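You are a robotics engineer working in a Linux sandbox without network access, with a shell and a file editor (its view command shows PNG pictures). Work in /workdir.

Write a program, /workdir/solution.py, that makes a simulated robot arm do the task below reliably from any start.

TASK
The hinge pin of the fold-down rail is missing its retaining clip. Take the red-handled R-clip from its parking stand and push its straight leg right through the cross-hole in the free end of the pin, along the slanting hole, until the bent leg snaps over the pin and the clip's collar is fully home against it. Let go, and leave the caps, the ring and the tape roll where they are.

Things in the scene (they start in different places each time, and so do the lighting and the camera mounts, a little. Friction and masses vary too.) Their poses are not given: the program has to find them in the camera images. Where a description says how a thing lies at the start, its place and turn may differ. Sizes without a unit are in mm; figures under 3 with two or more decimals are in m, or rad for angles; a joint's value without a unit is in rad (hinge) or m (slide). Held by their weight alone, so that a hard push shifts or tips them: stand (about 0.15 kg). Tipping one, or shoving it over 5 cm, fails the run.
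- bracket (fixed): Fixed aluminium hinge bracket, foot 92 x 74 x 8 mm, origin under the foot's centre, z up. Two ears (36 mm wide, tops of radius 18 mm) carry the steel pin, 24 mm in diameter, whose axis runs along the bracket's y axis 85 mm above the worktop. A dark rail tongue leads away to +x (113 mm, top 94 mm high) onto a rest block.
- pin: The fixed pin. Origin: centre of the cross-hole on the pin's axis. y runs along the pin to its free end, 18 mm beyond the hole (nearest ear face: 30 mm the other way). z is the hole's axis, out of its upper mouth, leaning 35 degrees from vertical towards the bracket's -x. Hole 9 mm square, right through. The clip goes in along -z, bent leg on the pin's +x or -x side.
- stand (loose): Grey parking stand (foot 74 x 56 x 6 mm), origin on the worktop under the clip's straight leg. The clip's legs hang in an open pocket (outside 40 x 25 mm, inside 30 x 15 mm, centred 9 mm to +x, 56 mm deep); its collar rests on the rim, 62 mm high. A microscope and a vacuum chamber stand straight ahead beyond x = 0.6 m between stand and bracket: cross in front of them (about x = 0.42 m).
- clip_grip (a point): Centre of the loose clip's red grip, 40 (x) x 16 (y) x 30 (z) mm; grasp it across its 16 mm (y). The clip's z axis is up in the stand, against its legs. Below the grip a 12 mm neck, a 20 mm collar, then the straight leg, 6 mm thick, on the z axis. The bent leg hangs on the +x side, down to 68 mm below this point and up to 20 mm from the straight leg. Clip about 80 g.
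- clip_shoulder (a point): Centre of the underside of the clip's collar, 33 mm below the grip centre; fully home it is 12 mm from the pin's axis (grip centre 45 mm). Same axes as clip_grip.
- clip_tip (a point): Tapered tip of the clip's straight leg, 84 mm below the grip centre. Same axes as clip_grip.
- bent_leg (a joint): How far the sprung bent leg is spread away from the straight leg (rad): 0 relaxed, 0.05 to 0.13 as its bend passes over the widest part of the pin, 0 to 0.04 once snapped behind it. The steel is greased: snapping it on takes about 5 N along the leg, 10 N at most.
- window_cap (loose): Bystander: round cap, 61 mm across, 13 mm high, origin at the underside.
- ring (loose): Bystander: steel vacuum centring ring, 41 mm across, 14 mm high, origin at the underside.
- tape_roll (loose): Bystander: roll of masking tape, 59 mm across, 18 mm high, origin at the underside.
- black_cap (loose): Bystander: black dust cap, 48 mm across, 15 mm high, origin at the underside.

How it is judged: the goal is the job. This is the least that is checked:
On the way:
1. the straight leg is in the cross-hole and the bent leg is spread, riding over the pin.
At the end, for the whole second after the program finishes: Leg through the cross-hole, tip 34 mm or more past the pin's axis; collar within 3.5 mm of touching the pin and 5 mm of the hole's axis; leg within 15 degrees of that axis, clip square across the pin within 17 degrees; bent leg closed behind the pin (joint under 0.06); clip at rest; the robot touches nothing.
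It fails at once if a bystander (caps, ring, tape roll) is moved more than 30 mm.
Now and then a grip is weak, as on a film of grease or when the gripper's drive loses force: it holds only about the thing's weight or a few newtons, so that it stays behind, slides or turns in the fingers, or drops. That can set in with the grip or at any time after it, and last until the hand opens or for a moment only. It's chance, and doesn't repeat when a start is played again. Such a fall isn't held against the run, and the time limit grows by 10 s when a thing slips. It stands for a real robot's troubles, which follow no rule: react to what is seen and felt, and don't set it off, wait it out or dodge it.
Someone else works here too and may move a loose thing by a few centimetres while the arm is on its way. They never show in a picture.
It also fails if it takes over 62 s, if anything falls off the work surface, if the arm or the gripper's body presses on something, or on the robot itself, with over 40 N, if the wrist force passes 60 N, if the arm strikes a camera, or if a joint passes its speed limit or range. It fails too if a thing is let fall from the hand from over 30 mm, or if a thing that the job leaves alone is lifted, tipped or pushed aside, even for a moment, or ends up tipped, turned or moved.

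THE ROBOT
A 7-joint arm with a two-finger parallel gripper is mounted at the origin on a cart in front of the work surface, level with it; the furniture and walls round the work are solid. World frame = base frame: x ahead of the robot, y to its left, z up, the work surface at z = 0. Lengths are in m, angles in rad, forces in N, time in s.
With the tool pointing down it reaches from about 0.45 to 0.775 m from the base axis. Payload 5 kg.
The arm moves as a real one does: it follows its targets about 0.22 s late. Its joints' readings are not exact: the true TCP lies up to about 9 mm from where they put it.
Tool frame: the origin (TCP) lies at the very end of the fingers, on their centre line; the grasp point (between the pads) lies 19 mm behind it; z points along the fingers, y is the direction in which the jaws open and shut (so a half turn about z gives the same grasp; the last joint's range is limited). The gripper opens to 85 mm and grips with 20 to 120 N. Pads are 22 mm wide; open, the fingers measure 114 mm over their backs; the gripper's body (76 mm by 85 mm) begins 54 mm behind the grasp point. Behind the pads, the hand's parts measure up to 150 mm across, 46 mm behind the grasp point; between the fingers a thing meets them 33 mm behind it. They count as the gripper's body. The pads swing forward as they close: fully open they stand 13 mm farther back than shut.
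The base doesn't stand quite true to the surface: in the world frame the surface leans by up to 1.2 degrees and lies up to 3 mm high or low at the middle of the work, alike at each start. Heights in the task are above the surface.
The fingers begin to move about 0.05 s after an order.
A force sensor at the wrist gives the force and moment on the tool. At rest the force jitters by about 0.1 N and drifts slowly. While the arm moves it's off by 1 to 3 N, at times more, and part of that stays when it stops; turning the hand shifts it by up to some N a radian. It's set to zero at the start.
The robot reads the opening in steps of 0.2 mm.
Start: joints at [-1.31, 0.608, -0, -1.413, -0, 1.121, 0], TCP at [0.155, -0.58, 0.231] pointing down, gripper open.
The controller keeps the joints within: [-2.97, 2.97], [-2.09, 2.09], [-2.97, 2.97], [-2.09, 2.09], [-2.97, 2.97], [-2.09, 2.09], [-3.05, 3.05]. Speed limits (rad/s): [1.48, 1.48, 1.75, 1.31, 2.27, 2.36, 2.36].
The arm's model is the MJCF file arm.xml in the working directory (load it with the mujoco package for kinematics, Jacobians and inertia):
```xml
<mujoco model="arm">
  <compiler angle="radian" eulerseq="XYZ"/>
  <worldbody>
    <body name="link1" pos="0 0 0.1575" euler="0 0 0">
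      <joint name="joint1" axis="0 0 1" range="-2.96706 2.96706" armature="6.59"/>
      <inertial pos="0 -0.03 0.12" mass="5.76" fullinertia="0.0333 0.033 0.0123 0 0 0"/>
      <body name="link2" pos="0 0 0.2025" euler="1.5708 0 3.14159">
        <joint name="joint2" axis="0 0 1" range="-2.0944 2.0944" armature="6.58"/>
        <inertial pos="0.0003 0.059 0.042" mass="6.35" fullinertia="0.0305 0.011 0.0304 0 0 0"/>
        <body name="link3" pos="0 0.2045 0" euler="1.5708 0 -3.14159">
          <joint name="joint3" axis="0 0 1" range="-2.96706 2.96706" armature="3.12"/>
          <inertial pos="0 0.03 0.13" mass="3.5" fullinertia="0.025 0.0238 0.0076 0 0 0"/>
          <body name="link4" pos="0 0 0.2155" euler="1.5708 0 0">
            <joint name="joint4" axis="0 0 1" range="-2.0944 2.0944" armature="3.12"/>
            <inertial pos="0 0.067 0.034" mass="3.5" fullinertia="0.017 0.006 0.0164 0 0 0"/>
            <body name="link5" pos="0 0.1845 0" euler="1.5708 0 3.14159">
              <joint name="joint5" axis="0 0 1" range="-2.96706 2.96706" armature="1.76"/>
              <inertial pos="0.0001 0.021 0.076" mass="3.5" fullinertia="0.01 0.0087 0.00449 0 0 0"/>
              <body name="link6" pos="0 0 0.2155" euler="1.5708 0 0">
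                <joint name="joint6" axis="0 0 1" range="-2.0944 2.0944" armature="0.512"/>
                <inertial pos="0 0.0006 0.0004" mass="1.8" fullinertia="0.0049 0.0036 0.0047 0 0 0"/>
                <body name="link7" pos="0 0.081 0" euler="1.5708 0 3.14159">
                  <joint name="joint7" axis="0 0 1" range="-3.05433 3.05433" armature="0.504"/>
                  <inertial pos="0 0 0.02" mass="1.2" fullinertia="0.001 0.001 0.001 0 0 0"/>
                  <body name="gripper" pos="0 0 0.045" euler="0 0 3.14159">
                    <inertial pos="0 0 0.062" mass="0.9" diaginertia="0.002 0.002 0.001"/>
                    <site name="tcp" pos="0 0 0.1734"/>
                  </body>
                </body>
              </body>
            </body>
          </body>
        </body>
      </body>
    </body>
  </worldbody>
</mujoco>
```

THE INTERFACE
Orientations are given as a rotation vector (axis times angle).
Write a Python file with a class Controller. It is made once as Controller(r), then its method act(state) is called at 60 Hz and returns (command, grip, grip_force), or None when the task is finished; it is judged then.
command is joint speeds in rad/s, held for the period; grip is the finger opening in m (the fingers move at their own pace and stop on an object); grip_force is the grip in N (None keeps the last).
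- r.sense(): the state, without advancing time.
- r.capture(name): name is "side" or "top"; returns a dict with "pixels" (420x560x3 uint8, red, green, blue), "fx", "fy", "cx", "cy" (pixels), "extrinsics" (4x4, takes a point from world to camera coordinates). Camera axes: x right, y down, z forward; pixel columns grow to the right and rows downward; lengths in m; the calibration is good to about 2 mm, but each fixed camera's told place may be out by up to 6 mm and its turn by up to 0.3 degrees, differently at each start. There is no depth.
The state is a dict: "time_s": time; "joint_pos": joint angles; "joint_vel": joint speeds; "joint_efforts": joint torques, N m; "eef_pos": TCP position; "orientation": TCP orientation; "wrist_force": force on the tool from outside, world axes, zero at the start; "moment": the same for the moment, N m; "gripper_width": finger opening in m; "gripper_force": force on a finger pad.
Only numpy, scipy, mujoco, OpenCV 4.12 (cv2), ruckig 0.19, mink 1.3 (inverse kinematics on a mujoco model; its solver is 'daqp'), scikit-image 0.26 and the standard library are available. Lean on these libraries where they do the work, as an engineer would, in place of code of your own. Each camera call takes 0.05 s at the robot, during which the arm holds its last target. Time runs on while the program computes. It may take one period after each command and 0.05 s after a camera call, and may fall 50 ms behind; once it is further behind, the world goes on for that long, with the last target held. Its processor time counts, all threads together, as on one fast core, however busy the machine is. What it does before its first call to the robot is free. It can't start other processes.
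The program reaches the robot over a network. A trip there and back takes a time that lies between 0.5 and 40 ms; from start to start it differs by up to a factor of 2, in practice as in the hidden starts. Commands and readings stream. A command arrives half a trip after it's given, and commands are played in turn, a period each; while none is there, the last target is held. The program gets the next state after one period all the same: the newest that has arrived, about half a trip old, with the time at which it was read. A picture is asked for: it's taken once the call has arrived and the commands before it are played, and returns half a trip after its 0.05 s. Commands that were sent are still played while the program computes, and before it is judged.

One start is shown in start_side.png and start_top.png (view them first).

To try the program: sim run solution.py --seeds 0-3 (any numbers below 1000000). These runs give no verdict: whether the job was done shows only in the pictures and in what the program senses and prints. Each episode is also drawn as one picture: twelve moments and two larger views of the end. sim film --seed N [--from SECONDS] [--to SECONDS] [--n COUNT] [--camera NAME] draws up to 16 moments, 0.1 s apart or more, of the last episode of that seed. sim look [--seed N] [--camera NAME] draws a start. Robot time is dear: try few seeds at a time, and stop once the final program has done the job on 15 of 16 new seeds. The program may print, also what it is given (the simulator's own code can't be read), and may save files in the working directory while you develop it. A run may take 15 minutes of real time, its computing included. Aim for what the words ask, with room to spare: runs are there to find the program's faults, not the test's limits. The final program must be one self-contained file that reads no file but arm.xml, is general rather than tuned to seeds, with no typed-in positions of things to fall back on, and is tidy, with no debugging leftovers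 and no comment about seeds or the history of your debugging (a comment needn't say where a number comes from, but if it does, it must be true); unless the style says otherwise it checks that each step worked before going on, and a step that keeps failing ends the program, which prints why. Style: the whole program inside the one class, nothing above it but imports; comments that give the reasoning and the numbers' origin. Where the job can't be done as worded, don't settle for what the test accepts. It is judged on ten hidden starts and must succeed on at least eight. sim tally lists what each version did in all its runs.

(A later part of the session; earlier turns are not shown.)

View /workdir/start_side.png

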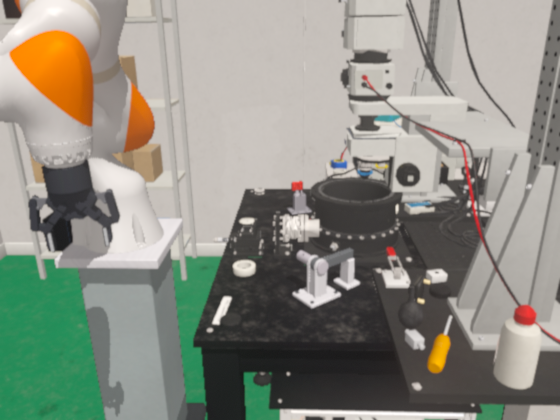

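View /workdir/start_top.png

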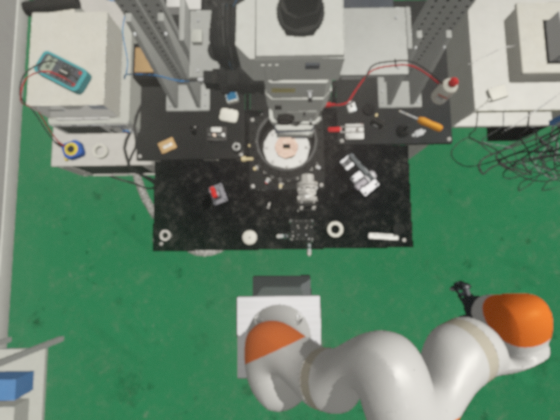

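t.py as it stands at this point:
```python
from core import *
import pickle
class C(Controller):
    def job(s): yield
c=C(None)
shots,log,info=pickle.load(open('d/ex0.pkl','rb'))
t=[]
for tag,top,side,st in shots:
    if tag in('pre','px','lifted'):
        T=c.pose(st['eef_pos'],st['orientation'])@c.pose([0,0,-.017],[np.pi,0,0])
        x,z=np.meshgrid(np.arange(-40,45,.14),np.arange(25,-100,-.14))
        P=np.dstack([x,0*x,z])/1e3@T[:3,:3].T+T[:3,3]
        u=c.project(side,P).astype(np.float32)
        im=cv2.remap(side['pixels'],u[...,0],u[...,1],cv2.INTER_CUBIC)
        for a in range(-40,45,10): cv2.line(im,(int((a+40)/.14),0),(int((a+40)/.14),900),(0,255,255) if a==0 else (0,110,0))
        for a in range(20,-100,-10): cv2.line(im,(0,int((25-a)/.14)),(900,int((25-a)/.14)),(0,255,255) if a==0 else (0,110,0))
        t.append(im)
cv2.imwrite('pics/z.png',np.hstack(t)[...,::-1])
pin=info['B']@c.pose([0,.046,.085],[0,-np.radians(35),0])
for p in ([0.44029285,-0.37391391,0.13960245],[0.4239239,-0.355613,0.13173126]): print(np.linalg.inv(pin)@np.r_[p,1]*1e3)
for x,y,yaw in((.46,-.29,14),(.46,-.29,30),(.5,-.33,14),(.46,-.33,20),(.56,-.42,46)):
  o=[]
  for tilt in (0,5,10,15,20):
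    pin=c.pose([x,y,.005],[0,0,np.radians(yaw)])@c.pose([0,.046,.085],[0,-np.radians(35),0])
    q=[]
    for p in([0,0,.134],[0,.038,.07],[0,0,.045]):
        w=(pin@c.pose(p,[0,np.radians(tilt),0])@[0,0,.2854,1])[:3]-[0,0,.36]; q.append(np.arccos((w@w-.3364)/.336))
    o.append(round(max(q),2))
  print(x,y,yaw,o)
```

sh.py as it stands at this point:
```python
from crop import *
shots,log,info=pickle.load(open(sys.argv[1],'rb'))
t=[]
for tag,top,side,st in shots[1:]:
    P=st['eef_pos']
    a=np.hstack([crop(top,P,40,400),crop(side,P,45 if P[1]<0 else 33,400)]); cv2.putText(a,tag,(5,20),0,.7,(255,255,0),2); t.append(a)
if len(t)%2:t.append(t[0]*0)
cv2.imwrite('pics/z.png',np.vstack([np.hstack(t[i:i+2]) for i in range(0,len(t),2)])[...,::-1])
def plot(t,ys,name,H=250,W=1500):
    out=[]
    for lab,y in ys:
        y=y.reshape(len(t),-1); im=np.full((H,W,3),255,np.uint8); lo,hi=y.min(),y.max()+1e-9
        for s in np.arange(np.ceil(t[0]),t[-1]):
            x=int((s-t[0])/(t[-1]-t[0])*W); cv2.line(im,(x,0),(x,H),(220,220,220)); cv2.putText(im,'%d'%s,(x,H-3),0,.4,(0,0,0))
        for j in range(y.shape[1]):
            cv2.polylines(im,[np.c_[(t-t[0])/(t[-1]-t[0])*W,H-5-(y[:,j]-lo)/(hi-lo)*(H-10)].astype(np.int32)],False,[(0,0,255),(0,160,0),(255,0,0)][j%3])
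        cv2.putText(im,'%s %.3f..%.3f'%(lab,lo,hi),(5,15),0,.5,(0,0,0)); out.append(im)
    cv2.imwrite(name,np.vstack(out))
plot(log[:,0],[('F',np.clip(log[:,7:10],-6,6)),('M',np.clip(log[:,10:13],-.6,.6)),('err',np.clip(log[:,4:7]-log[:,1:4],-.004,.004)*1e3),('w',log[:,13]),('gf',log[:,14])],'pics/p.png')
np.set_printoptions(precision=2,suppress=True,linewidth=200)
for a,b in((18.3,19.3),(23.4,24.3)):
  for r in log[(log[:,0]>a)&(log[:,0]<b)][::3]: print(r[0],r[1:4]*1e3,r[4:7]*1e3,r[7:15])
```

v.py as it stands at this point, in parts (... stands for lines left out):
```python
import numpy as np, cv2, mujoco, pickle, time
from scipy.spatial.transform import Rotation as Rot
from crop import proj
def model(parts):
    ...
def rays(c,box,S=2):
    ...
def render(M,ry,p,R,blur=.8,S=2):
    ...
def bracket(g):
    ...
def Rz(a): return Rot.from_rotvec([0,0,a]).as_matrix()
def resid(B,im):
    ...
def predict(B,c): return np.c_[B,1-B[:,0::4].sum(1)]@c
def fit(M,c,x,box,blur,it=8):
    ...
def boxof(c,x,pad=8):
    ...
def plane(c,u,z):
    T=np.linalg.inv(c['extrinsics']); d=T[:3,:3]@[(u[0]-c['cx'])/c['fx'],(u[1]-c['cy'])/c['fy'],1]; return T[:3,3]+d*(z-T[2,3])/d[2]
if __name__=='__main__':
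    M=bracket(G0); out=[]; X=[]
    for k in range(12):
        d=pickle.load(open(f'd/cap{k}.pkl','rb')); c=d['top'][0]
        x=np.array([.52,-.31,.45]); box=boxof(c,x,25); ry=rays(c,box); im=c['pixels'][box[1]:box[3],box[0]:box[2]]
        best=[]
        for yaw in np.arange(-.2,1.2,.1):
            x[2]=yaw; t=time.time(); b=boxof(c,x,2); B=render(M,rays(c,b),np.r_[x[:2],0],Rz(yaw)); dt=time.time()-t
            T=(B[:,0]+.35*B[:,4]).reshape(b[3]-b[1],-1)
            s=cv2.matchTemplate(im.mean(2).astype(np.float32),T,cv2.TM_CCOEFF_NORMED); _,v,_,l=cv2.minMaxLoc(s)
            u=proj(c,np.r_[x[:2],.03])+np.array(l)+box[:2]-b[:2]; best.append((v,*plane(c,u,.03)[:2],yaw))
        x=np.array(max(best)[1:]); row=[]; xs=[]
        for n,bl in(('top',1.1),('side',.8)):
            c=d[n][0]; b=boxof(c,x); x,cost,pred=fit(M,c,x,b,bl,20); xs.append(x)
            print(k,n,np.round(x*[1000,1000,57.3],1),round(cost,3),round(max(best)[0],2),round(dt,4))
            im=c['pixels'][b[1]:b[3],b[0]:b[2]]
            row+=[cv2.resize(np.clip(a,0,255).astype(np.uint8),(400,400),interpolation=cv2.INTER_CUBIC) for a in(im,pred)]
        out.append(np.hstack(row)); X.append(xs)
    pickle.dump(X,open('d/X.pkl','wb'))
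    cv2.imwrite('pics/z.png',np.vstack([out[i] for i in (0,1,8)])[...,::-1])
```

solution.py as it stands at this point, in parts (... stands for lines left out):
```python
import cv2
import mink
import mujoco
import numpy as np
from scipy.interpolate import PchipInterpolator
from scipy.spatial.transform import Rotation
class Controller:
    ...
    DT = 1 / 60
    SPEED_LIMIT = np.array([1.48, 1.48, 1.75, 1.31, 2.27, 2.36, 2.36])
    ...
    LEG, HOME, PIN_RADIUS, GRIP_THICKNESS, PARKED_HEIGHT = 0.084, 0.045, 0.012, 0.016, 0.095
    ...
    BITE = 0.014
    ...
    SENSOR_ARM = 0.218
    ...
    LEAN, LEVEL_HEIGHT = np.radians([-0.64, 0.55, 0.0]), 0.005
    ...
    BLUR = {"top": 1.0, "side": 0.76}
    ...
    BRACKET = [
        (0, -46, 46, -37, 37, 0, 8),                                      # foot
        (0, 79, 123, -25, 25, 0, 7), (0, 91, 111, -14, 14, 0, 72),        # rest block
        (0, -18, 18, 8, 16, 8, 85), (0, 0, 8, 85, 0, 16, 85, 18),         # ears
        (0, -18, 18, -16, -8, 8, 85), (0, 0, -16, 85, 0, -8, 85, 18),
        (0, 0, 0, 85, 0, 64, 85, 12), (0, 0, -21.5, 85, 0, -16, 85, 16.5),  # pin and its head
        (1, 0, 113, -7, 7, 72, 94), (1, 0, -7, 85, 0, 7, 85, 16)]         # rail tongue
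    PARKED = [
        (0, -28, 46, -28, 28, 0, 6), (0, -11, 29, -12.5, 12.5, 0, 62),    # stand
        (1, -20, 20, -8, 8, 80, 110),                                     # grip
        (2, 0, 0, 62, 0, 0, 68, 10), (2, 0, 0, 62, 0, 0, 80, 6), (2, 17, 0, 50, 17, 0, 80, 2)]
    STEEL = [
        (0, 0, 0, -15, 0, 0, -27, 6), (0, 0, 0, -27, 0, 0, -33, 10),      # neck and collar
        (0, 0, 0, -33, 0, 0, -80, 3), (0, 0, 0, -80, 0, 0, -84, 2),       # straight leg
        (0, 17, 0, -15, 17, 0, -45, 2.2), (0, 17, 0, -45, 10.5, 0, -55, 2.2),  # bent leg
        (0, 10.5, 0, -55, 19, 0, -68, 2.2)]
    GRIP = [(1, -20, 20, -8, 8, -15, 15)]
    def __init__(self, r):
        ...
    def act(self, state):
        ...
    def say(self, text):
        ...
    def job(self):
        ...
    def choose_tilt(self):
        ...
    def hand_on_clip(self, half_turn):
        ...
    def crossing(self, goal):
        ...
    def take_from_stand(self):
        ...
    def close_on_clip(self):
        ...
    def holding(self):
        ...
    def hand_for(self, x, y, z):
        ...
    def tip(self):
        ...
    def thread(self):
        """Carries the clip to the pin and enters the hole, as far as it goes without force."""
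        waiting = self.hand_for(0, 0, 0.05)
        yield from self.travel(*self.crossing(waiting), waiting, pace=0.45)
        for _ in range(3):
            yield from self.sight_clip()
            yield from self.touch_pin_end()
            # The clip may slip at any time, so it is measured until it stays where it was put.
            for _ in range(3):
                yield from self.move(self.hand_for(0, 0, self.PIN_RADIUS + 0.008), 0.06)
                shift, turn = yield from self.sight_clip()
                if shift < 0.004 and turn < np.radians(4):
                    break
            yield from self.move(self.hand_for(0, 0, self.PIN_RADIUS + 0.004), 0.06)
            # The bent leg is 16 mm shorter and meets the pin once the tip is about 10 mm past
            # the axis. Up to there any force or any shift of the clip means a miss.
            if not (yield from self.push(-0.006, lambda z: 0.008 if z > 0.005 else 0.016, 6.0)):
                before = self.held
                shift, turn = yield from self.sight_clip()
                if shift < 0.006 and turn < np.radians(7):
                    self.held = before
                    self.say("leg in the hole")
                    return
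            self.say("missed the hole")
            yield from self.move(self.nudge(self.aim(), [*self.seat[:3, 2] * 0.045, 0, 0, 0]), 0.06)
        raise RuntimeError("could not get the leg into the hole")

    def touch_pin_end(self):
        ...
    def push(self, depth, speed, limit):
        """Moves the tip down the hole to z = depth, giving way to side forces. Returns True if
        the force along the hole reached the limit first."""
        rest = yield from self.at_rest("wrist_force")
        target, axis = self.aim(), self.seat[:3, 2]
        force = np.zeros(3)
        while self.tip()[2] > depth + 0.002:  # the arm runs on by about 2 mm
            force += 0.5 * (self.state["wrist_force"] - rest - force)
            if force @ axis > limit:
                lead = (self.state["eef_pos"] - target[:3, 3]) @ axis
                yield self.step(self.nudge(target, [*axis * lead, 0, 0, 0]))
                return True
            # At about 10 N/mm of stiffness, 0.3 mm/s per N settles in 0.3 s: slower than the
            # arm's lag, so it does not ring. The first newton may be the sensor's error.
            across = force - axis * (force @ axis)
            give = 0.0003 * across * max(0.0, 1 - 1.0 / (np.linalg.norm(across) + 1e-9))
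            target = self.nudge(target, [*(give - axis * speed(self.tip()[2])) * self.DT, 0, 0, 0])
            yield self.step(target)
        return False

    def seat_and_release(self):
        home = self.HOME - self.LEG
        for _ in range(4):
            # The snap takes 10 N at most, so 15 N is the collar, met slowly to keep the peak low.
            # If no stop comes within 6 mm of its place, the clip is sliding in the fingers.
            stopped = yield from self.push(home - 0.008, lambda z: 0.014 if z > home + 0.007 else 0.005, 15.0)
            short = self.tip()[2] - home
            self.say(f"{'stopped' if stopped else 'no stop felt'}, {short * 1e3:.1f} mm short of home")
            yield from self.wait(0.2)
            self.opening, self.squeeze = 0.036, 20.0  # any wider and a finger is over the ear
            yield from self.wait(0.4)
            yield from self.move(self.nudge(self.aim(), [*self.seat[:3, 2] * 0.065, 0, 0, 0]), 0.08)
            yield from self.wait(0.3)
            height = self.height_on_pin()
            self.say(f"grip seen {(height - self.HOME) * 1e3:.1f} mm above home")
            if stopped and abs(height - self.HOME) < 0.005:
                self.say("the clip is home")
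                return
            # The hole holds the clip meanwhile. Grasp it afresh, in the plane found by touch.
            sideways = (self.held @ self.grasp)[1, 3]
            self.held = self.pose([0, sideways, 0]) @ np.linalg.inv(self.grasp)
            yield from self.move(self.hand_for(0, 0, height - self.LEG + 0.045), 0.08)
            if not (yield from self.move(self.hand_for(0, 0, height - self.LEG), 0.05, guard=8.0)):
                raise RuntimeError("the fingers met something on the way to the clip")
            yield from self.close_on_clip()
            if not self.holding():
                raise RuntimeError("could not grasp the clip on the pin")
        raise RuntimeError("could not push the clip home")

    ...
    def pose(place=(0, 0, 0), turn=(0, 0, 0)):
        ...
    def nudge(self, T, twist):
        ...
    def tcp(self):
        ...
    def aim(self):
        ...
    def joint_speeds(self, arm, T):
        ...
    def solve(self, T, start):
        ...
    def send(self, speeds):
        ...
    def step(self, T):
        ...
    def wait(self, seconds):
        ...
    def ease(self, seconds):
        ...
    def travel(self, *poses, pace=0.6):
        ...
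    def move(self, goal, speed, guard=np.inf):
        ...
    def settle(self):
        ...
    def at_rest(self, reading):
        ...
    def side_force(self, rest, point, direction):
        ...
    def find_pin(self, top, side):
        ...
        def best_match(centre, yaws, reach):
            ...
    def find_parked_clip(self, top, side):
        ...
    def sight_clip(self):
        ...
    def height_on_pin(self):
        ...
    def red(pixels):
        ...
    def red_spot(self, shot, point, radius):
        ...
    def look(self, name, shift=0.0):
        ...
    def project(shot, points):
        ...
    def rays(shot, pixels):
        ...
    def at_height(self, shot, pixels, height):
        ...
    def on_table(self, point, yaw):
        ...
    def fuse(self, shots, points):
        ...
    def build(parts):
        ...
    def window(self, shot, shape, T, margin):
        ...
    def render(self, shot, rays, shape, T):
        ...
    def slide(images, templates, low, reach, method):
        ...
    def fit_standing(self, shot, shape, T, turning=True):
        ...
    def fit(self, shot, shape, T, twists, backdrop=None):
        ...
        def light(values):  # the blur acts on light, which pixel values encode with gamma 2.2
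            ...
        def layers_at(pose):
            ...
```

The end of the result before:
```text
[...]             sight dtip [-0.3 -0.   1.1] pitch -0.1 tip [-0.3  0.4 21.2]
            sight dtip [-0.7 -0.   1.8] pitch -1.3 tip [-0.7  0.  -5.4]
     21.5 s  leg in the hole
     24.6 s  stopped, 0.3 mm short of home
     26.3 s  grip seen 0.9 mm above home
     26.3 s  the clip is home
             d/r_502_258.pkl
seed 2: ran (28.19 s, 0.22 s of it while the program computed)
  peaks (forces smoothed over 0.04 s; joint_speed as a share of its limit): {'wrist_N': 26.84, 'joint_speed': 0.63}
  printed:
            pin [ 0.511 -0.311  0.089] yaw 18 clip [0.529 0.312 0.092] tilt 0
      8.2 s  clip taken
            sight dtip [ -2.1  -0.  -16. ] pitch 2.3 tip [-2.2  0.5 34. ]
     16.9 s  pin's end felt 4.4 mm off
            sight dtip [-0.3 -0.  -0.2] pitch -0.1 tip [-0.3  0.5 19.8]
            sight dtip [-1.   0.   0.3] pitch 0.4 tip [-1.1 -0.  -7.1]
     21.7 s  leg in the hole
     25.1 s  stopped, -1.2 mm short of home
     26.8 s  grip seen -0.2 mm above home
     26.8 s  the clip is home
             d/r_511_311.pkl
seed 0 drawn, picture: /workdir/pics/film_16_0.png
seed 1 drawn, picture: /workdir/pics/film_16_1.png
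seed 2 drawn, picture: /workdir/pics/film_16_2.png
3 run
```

```bash
cd /workdir; cat > rv.py <<'E'
import pickle,sys,cv2,numpy as np
from solution import Controller
c=Controller(None)
def plot(t,ys,H=170,W=1500):
    out=[]
    for lab,y in ys:
        y=y.reshape(len(t),-1); im=np.full((H,W,3),255,np.uint8); lo,hi=y.min(),y.max()+1e-9
        for s in np.arange(np.ceil(t[0]),t[-1]):
            x=int((s-t[0])/(t[-1]-t[0])*W); cv2.line(im,(x,0),(x,H),(220,220,220)); cv2.putText(im,'%d'%s,(x,H-3),0,.4,(0,0,0))
        for j in range(y.shape[1]):
            cv2.polylines(im,[np.c_[(t-t[0])/(t[-1]-t[0])*W,H-5-(y[:,j]-lo)/(hi-lo)*(H-10)].astype(np.int32)],False,[(0,0,255),(0,160,0),(255,0,0)][j%3])
        cv2.putText(im,'%s %.3f..%.3f'%(lab,lo,hi),(5,15),0,.5,(0,0,0)); out.append(im)
    return np.vstack(out)
rows=[]
for f in sys.argv[1:]:
    d=pickle.load(open(f'd/r_{f}.pkl','rb')); L=d['log']; marks=dict(d['marks']); t=[]
    for i,(sh,st,held) in enumerate(d['shots']):
        if i<2: continue
        P=marks[i][:3,3]-.03*marks[i][:3,2] if i in marks else st['eef_pos']-[0,0,.04]
        u=c.project(sh,P); z=250/80
        M=np.array([[z,0,125-z*u[0]],[0,z,125-z*u[1]]]); im=cv2.warpAffine(sh['pixels'],M,(250,250),flags=cv2.INTER_CUBIC)[...,::-1].copy()
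        if i in marks:
            for p in([0,0,-84],[0,0,-33],[19,0,-68],[17,0,-45],[20,0,15],[-20,0,15]):
                q=M@np.r_[c.project(sh,(marks[i]@np.r_[np.array(p)/1e3,1])[:3]),1]; cv2.circle(im,tuple(np.round(q).astype(int)),1,(0,255,0),-1)
        cv2.putText(im,'%.1f'%st['time_s'],(3,14),0,.5,(0,255,255)); t.append(im)
    while len(t)%6: t.append(t[0]*0)
    rows+=[np.hstack(t[i:i+6]) for i in range(0,len(t),6)]
    rows.append(plot(L[:,0],[('F seat',L[:,4:7]),('w',np.c_[np.clip(L[:,10],0,.06),L[:,11]/2000,np.clip(L[:,3],-.05,.05)])],H=140))
cv2.imwrite('pics/z.png',np.vstack(rows))
E
python rv.py 456_366 502_258 511_311
```

View /workdir/pics/z.png

View /workdir/pics/film_16_2.png

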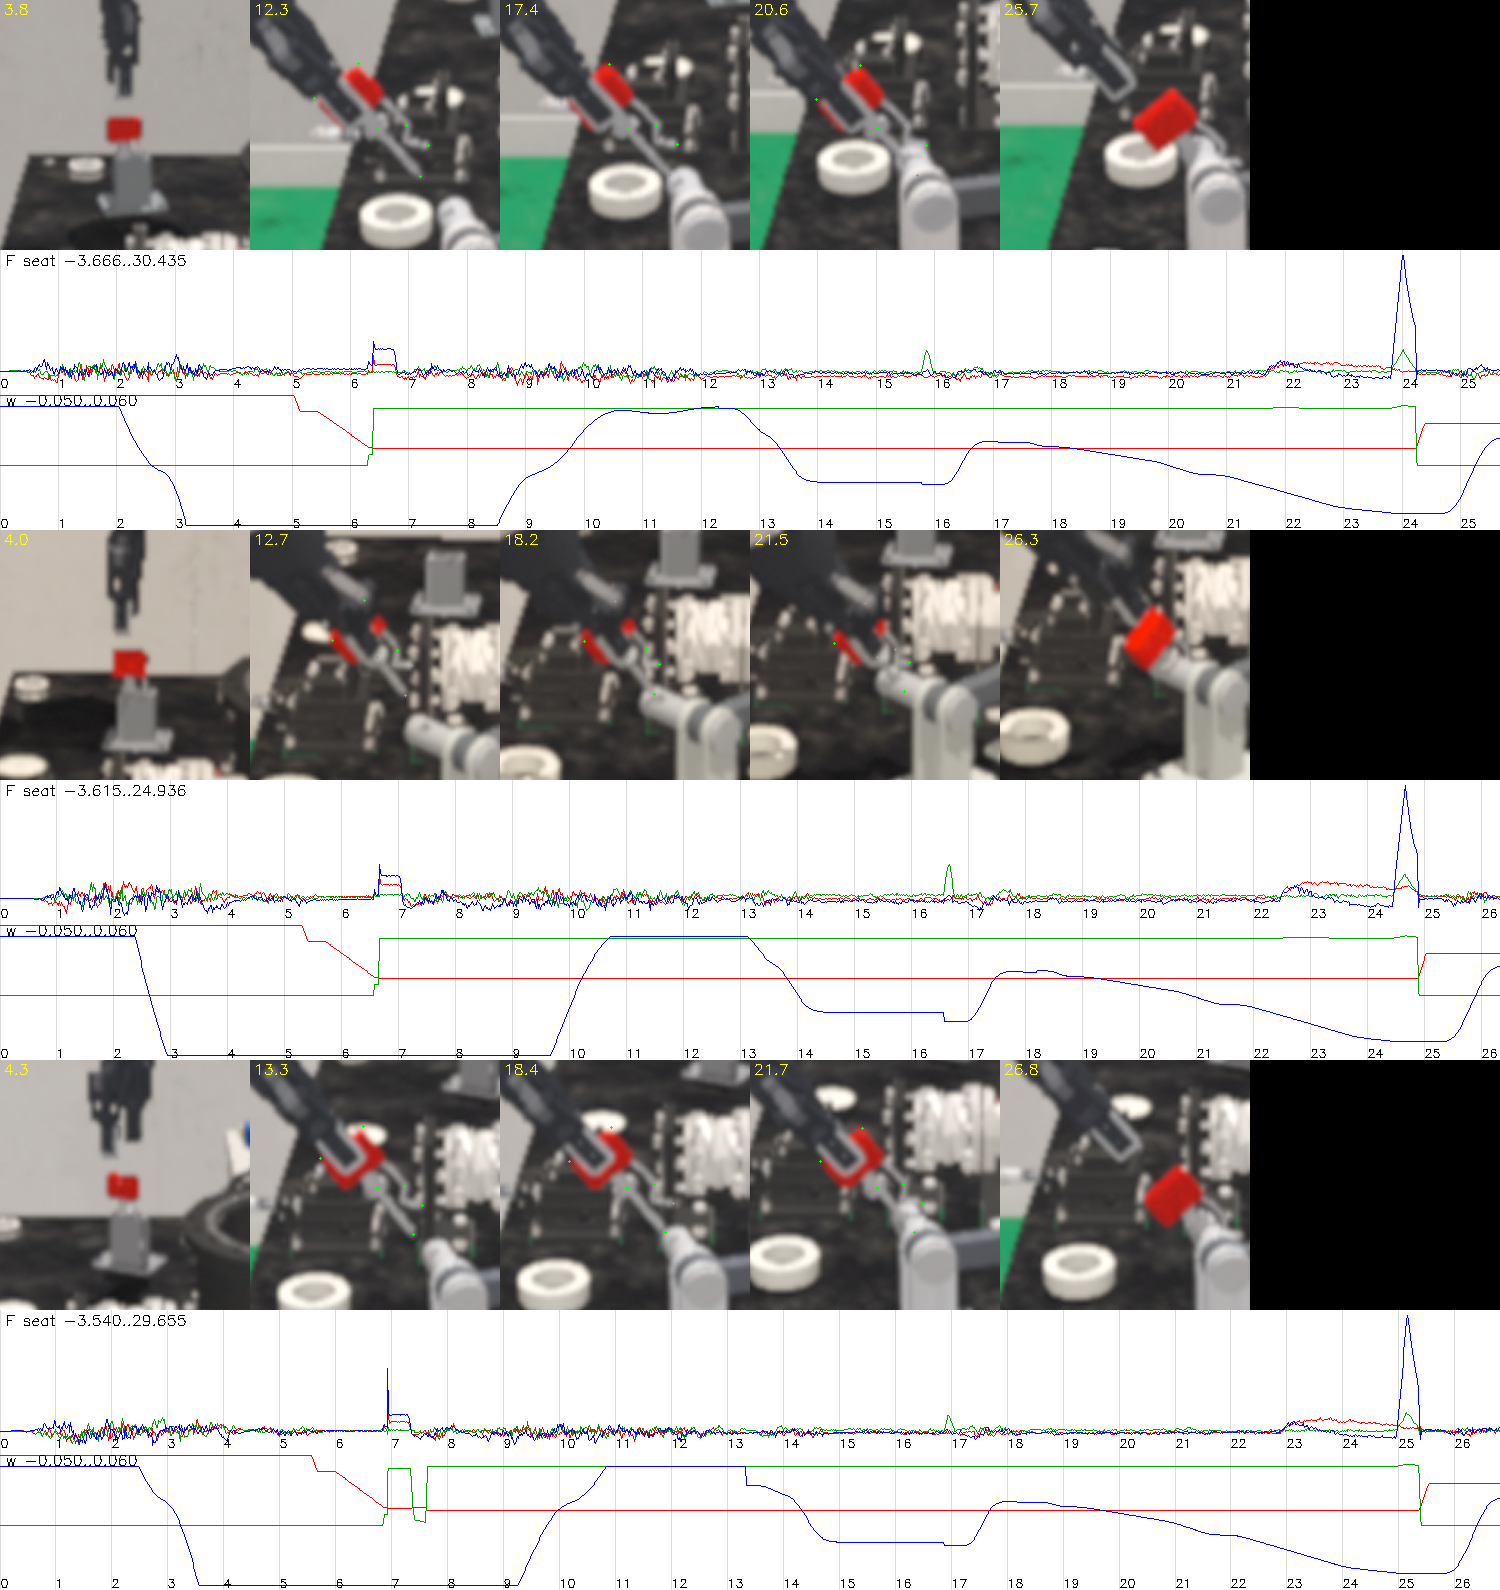

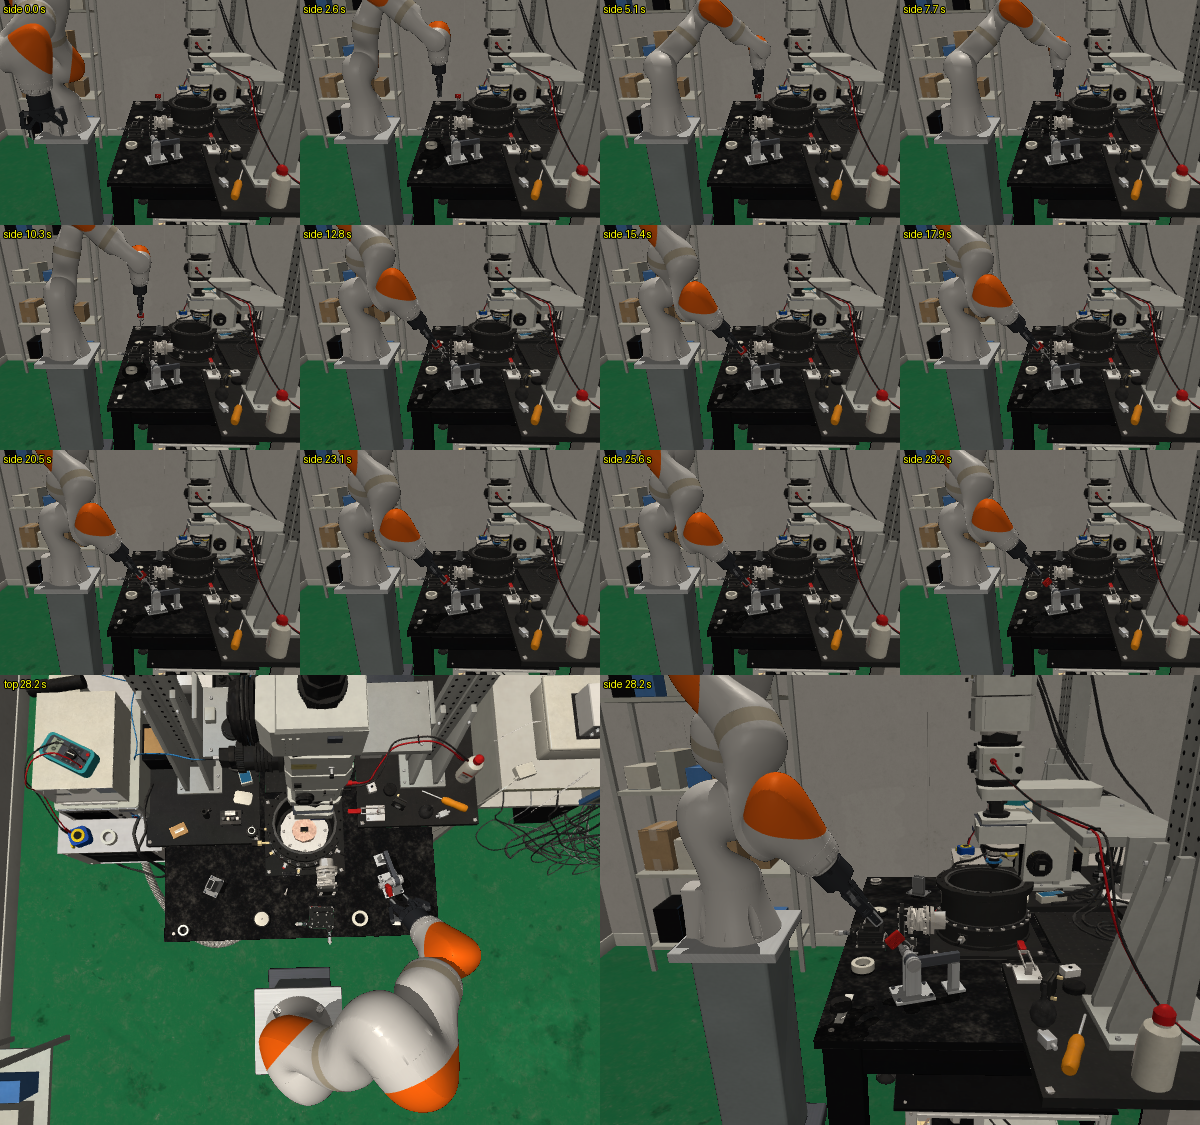

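```bash
cd /workdir; python - <<'E'
s=open('solution.py').read()
s=s.replace("""                lead = (self.state["eef_pos"] - target[:3, 3]) @ axis
""","""                lead = (self.state["eef_pos"] - target[:3, 3]) @ axis + 0.0005
""")
s=s.replace("""            target = self.nudge(target, [*(give - axis * speed(self.tip()[2])) * self.DT, 0, 0, 0])
""","""            # Along the hole the arm is three times stiffer, so it slows as the force rises.
            advance = speed(self.tip()[2]) * min(1.0, 1.2 - force @ axis / limit)
            target = self.nudge(target, [*(give - axis * advance) * self.DT, 0, 0, 0])
""")
s=s.replace("0.008 if z > 0.005 else 0.016, 6.0","0.007 if z > 0.005 else 0.014, 6.0")
s=s.replace("so 15 N is the collar","so 13 N is the collar").replace("0.014 if z > home + 0.007 else 0.005, 15.0","0.012 if z > home + 0.006 else 0.004, 13.0")
open('solution.py','w').write(s)
E
cat solution.py dbg.txt > dev.py; sim run dev.py --seeds 3-12 | grep -v -e printed -e drawn
```

```text
seed 3: ran (28.37 s, 0.36 s of it while the program computed)
  peaks (forces smoothed over 0.04 s; joint_speed as a share of its limit): {'wrist_N': 21.25, 'joint_speed': 0.6}
            pin [ 0.434 -0.298  0.089] yaw 35 clip [0.424 0.29  0.091] tilt 0
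      6.1 s  centring by -11.2 mm
      8.3 s  clip taken
            sight dtip [-2.5 -0.  -3.7] pitch -1.9 tip [-2.7  0.6 46.2]
     16.4 s  pin's end felt -2.8 mm off
            sight dtip [-0.4 -0.   1. ] pitch -0.7 tip [-0.5  0.5 21. ]
            sight dtip [-1.9  0.   2.3] pitch 2.5 tip [-1.9  0.  -4.7]
     21.5 s  leg in the hole
     25.3 s  stopped, -0.7 mm short of home
     27.0 s  grip seen 0.9 mm above home
     27.0 s  the clip is home
             d/r_434_298.pkl
seed 4: ran (38.98 s, 0.33 s of it while the program computed)
  peaks (forces smoothed over 0.04 s; joint_speed as a share of its limit): {'wrist_N': 23.11, 'joint_speed': 0.62}
            pin [ 0.546 -0.265  0.087] yaw 17 clip [0.515 0.272 0.091] tilt 0
      6.3 s  centring by -6.8 mm
      8.2 s  clip taken
            sight dtip [0.1 0.  5.1] pitch 0.9 tip [-0.1  0.5 55.2]
     16.8 s  pin's end felt 5.2 mm off
            sight dtip [0.5 0.  6.3] pitch -1.0 tip [ 0.5  0.5 26.3]
            sight dtip [-0.5  0.  -5.9] pitch -0.4 tip [-0.4  0.  14.6]
            sight dtip [0.2 0.  5.4] pitch -0.1 tip [ 0.2  0.  24.9]
            sight dtip [-6.  -0.  -3.9] pitch 7.8 tip [ -6.    0.1 -10.9]
     23.3 s  missed the hole
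            sight dtip [ 6.1 -0.   1.8] pitch -7.4 tip [ 0.2 -0.  34.2]
     27.7 s  pin's end felt 0.0 mm off
            sight dtip [-0.7 -0.  -0.4] pitch 0.6 tip [-0.8  0.5 19.6]
            sight dtip [-3.2 -0.   1. ] pitch 4.3 tip [-3.3  0.  -6. ]
     32.7 s  leg in the hole
     35.9 s  stopped, 2.0 mm short of home
     37.6 s  grip seen 0.8 mm above home
     37.6 s  the clip is home
             d/r_545_265.pkl
seed 5: ran (42.86 s, 0.33 s of it while the program computed)
  peaks (forces smoothed over 0.04 s; joint_speed as a share of its limit): {'wrist_N': 7.21, 'joint_speed': 0.63}
            pin [ 0.535 -0.286  0.088] yaw 25 clip [0.465 0.215 0.093] tilt 0
      6.3 s  centring by -6.8 mm
      8.2 s  clip taken
            sight dtip [0.3 0.  3.6] pitch -0.7 tip [ 0.1  0.5 53.7]
     16.7 s  pin's end felt 5.6 mm off
            sight dtip [-0.9  0.   0.9] pitch 1.8 tip [-0.9  0.5 20.9]
            sight dtip [-4.1 -0.   5.4] pitch 6.9 tip [-4.2  0.  -1.6]
     21.8 s  missed the hole
            sight dtip [ 4.7  0.  -3.6] pitch -7.3 tip [ 0.1 -0.  38.4]
     26.2 s  pin's end felt 0.0 mm off
            sight dtip [-0.4  0.  -1.4] pitch 0.7 tip [-0.4  0.5 18.6]
            sight dtip [-3.8 -0.   5.5] pitch 6.5 tip [-3.9  0.  -1.5]
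     31.2 s  missed the hole
            sight dtip [ 4.4  0.  -3.4] pitch -6.6 tip [ 0.1 -0.  38.6]
     35.7 s  pin's end felt -0.0 mm off
            sight dtip [ 0.1 -0.  -1.5] pitch -0.8 tip [ 0.1  0.5 18.5]
            sight dtip [-4.8 -0.   6.5] pitch 8.6 tip [-4.9  0.  -0.5]
     40.7 s  missed the hole
     41.5 s  giving up: could not get the leg into the hole
             d/r_535_285.pkl
seed 6: ran (29.01 s, 0.36 s of it while the program computed)
  peaks (forces smoothed over 0.04 s; joint_speed as a share of its limit): {'wrist_N': 20.02, 'joint_speed': 0.65}
            pin [ 0.508 -0.326  0.089] yaw 28 clip [0.552 0.279 0.091] tilt 0
      8.3 s  clip taken
            sight dtip [ 0.8 -0.  -1.2] pitch -0.3 tip [ 0.6  0.5 48.7]
     17.0 s  pin's end felt 1.0 mm off
            sight dtip [-0.2  0.   0. ] pitch 0.1 tip [-0.2  0.5 20. ]
            sight dtip [-2.6 -0.   1.5] pitch 2.6 tip [-2.6  0.  -5.5]
     22.0 s  leg in the hole
     25.9 s  stopped, -1.0 mm short of home
     27.6 s  grip seen 0.2 mm above home
     27.6 s  the clip is home
             d/r_508_325.pkl
seed 7: ran (27.81 s, 0.4 s of it while the program computed)
  peaks (forces smoothed over 0.04 s; joint_speed as a share of its limit): {'wrist_N': 18.59, 'joint_speed': 0.61}
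            pin [ 0.53  -0.357  0.089] yaw 23 clip [0.492 0.211 0.092] tilt 0
      7.8 s  clip taken
            sight dtip [5.7 0.  0.7] pitch 0.7 tip [ 5.6  0.5 50.7]
     16.0 s  pin's end felt 4.0 mm off
            sight dtip [-0.4 -0.   1.3] pitch 0.5 tip [-0.5  0.5 21.3]
            sight dtip [-3.7 -0.   3.1] pitch 3.8 tip [-3.8  0.  -3.9]
     21.1 s  leg in the hole
     24.7 s  stopped, 0.2 mm short of home
     26.4 s  grip seen 1.7 mm above home
     26.4 s  the clip is home
             d/r_529_356.pkl
seed 8: ran (28.42 s, 0.35 s of it while the program computed)
  peaks (forces smoothed over 0.04 s; joint_speed as a share of its limit): {'wrist_N': 19.29, 'joint_speed': 0.66}
            pin [ 0.493 -0.26   0.088] yaw 41 clip [0.549 0.228 0.091] tilt 0
      6.4 s  centring by -7.3 mm
      8.3 s  clip taken
            sight dtip [0.3 0.  3.3] pitch -0.3 tip [ 0.   0.5 53.4]
     16.9 s  pin's end felt 0.3 mm off
            sight dtip [-0.5 -0.  -0.8] pitch 0.2 tip [-0.5  0.5 19.2]
            sight dtip [-1.8 -0.   1.1] pitch 1.7 tip [-1.9  0.  -5.8]
     21.8 s  leg in the hole
     25.3 s  stopped, 0.6 mm short of home
     27.1 s  grip seen 2.7 mm above home
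     27.1 s  the clip is home
             d/r_493_259.pkl
seed 9: ran (28.34 s, 0.49 s of it while the program computed)
  peaks (forces smoothed over 0.04 s; joint_speed as a share of its limit): {'wrist_N': 16.89, 'joint_speed': 0.59}
            pin [ 0.466 -0.375  0.09 ] yaw 42 clip [0.467 0.288 0.092] tilt 0
      8.0 s  clip taken
            sight dtip [ 5.5 -0.  -1.3] pitch -1.1 tip [ 5.4  0.5 48.6]
     16.4 s  pin's end felt 3.5 mm off
            sight dtip [-0.3  0.   1.1] pitch 1.1 tip [-0.4  0.4 21.1]
            sight dtip [-2.   0.   2.5] pitch 2.7 tip [-2.   0.  -4.4]
     21.5 s  leg in the hole
     25.2 s  stopped, -0.1 mm short of home
     27.0 s  grip seen 1.5 mm above home
     27.0 s  the clip is home
             d/r_466_375.pkl
seed 10: ran (28.13 s, 0.39 s of it while the program computed)
  peaks (forces smoothed over 0.04 s; joint_speed as a share of its limit): {'wrist_N': 20.31, 'joint_speed': 0.6}
            pin [ 0.49  -0.371  0.09 ] yaw 20 clip [0.451 0.167 0.094] tilt 0
      6.2 s  centring by 2.5 mm
      8.0 s  clip taken
            sight dtip [ 4.4 -0.   2.4] pitch -0.0 tip [ 4.3  0.5 52.3]
     16.2 s  pin's end felt 8.6 mm off
            sight dtip [-0.1 -0.   0.5] pitch 0.0 tip [-0.2  0.4 20.6]
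            sight dtip [-0.8  0.   0.6] pitch 0.4 tip [-0.8  0.  -6.3]
     21.3 s  leg in the hole
     25.0 s  stopped, -0.3 mm short of home
     26.8 s  grip seen 0.7 mm above home
     26.8 s  the clip is home
             d/r_490_371.pkl
seed 11: ran (29.14 s, 0.41 s of it while the program computed)
  peaks (forces smoothed over 0.04 s; joint_speed as a share of its limit): {'wrist_N': 22.04, 'joint_speed': 0.61}
            pin [ 0.483 -0.325  0.09 ] yaw 15 clip [0.46  0.302 0.092] tilt 0
      6.5 s  centring by -6.8 mm
      8.3 s  clip taken
            sight dtip [ 1.1 -0.   3. ] pitch -0.3 tip [ 0.9  0.5 53. ]
     17.0 s  pin's end felt 5.6 mm off
            sight dtip [ 0.1  0.  -0.6] pitch -0.0 tip [ 0.1  0.5 19.4]
            sight dtip [-0.3 -0.   0.8] pitch 0.4 tip [-0.3 -0.  -6.2]
     22.1 s  leg in the hole
     26.0 s  stopped, -1.3 mm short of home
     27.8 s  grip seen -0.1 mm above home
     27.8 s  the clip is home
             d/r_482_325.pkl
seed 12: ran (27.68 s, 0.44 s of it while the program computed)
  peaks (forces smoothed over 0.04 s; joint_speed as a share of its limit): {'wrist_N': 20.09, 'joint_speed': 0.68}
            pin [ 0.435 -0.3    0.089] yaw 21 clip [0.43  0.159 0.093] tilt 15
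      7.8 s  clip taken
            sight dtip [ 4.5 -0.   4.4] pitch -0.1 tip [ 4.6  0.4 54.3]
     15.7 s  pin's end felt 8.7 mm off
            sight dtip [-0.1  0.  -0.1] pitch -0.3 tip [-0.1  0.5 19.9]
            sight dtip [-0.7  0.   0.7] pitch 0.1 tip [-0.7  0.  -6.2]
     20.8 s  leg in the hole
     24.6 s  stopped, -0.7 mm short of home
     26.3 s  grip seen 1.5 mm above home
     26.3 s  the clip is home
             d/r_435_299.pkl
10 run
```

```bash
cd /workdir; python rv.py 545_265 535_285
```

View /workdir/pics/z.png

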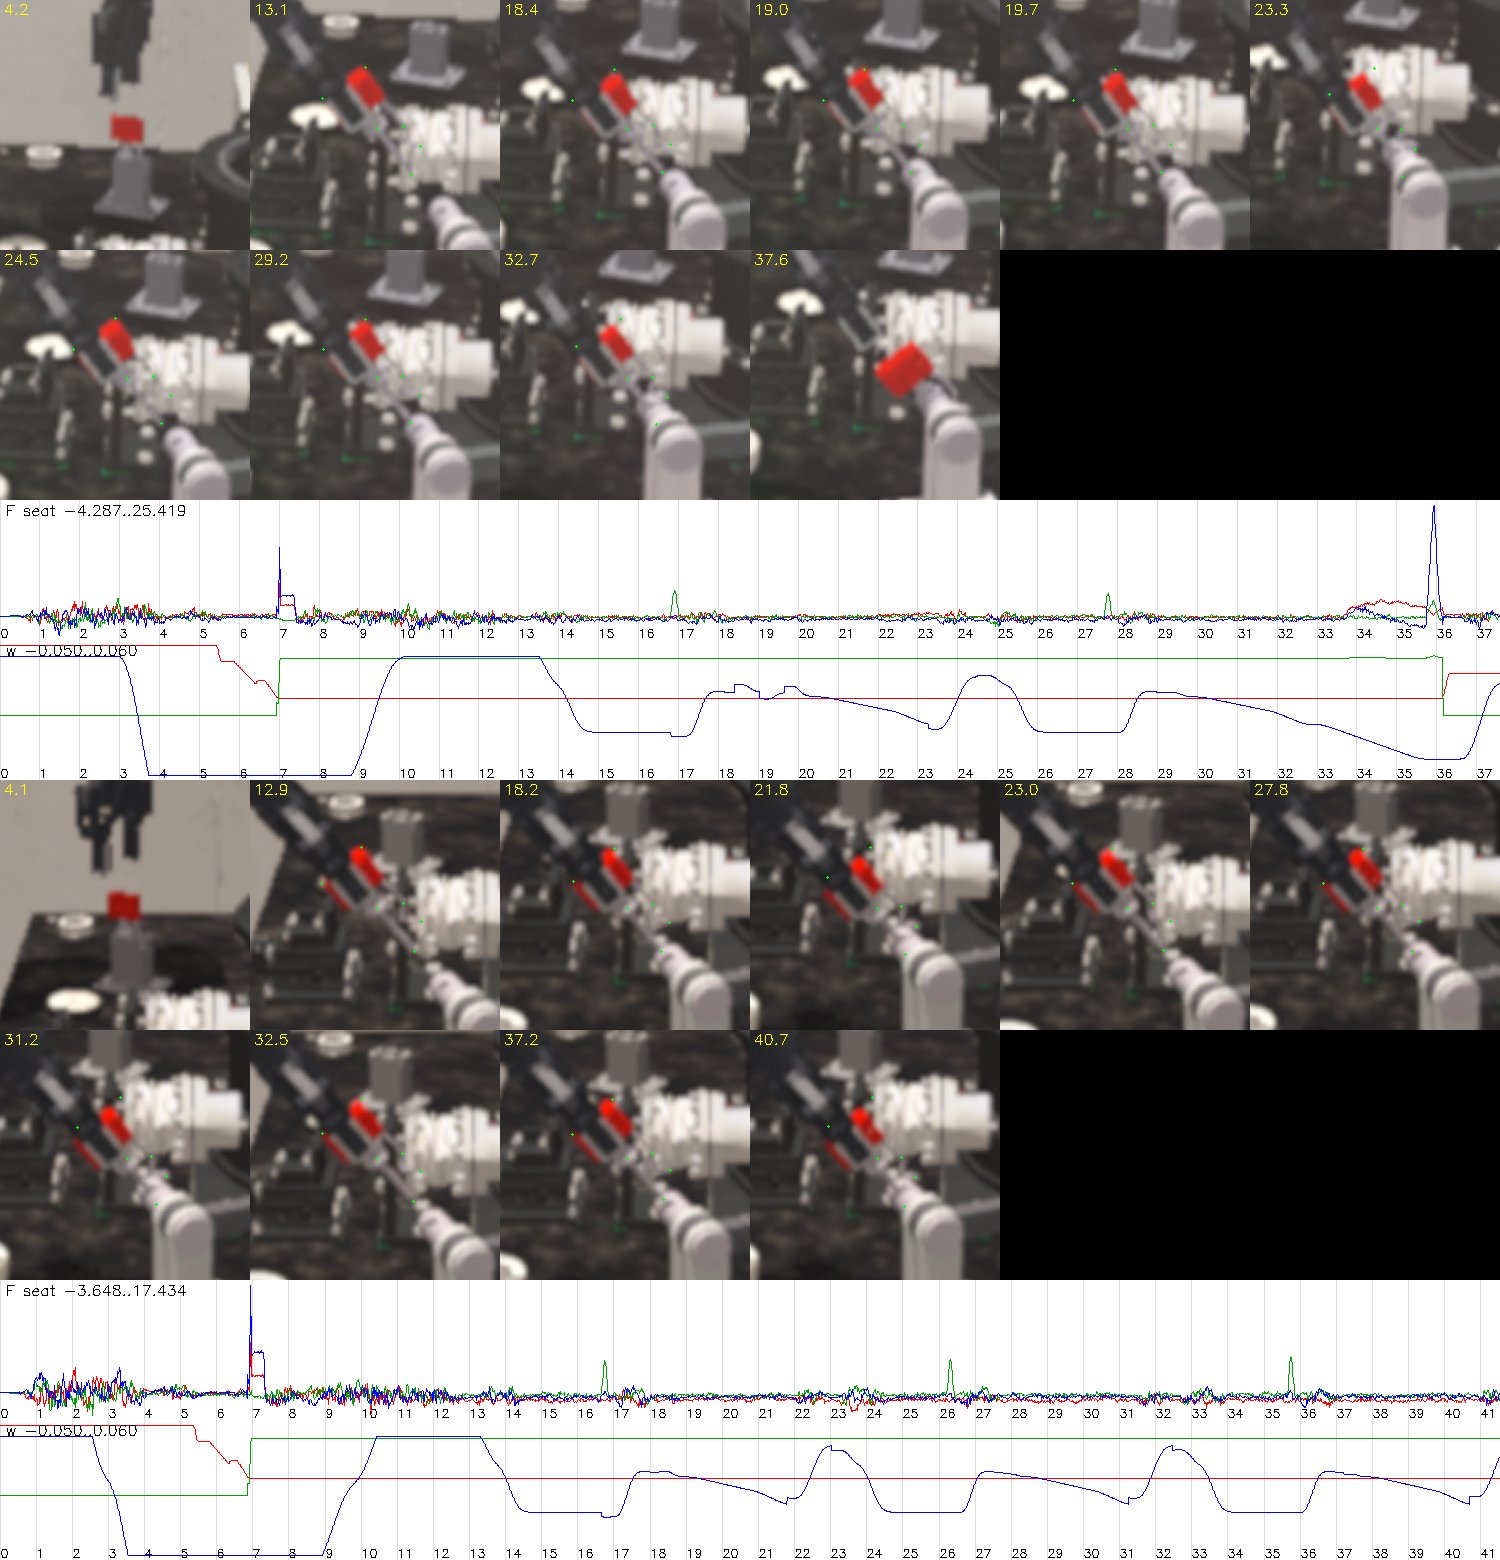

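```bash
cd /workdir; cat > ev.py <<'E'
import pickle,glob,numpy as np,cv2,sys,importlib,time
C=importlib.import_module(sys.argv[1]).Controller
c=C(None); rng=np.random.default_rng(0); E=[]; tiles=[]
for f in sorted(glob.glob('d/r_*.pkl')):
    d=pickle.load(open(f,'rb')); c.backdrop=d['shots'][1][0]['pixels']; c.seat=d['seat']; c.pin=d['pin']
    S=[]
    for i,T in d['marks']:
        sh,st,held=d['shots'][i]; c.state=st
        z=(np.linalg.inv(d['seat'])@c.tcp()@held@[0,0,-.084,1])[2]
        if z>.008: S.append((sh,st,held,np.linalg.inv(c.tcp())@T))
    if len(S)<2: continue
    ref=S[1][2].copy(); 
    out=[]
    for sh,st,held,_ in S:
      for trial in range(2):
        c.state=st; c.held=ref@c.pose([rng.uniform(-.01,.01),0,rng.uniform(-.015,.015)],[0,rng.uniform(-.4,.4),0]) if trial else ref.copy()
        c.look=lambda *a:sh; c.settle=lambda:iter(()); t=time.time()
        for _ in c.sight_clip(): pass
        D=np.linalg.inv(ref)@c.held; out.append(np.r_[(D@[0,0,-.084,1])[[0,2]]*1e3+[0,84],np.degrees(np.arctan2(D[0,2],D[2,2]))])
    out=np.array(out); e=out-np.median(out,0); E+=list(e)
    print(f,np.round(np.median(out,0),1),'maxdev',np.round(abs(e).max(0),1),len(out),round(time.time()-t,2))
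print(np.std(E,0),np.abs(E).max(0))
E
export OMP_NUM_THREADS=1; python ev.py solution
cat > t.py <<'E'
import pickle,numpy as np,cv2
from solution import Controller
c=Controller(None); rows=[]
for f,k in(('545_265',0),('545_265',1),('535_285',1),('511_311',0)):
    d=pickle.load(open(f'd/r_{f}.pkl','rb')); i,T=d['marks'][k]; sh=d['shots'][i][0]; bg=d['shots'][1][0]['pixels']
    u=c.project(sh,T[:3,3]-.035*T[:3,2]).astype(int); b=np.s_[u[1]-28:u[1]+28,u[0]-28:u[0]+28]
    a=sh['pixels'][b]; g=bg[b]
    rows.append(np.hstack([cv2.resize(x,(392,392),interpolation=cv2.INTER_NEAREST) for x in(a,g,np.clip(128+a.astype(int)-g,0,255).astype(np.uint8))]))
    print(np.median(sh['pixels'][:,400:].astype(float)/(bg[:,400:]+.1)))
cv2.imwrite('pics/z.png',np.vstack(rows)[...,::-1])
E
python t.py
```

View /workdir/pics/z.png

```text
0.9993293091884642
0.9987819732034106
0.9903713892709767
0.9993792675356922
Traceback (most recent call last):
  File "/workdir/ev.py", line 18, in <module>
    for _ in c.sight_clip(): pass
             ~~~~~~~~~~~~^^
  File "/workdir/solution.py", line 451, in sight_clip
    side = self.look("side", self.side_shift)
                             ^^^^^^^^^^^^^^^
AttributeError: 'Controller' object has no attribute 'side_shift'
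```

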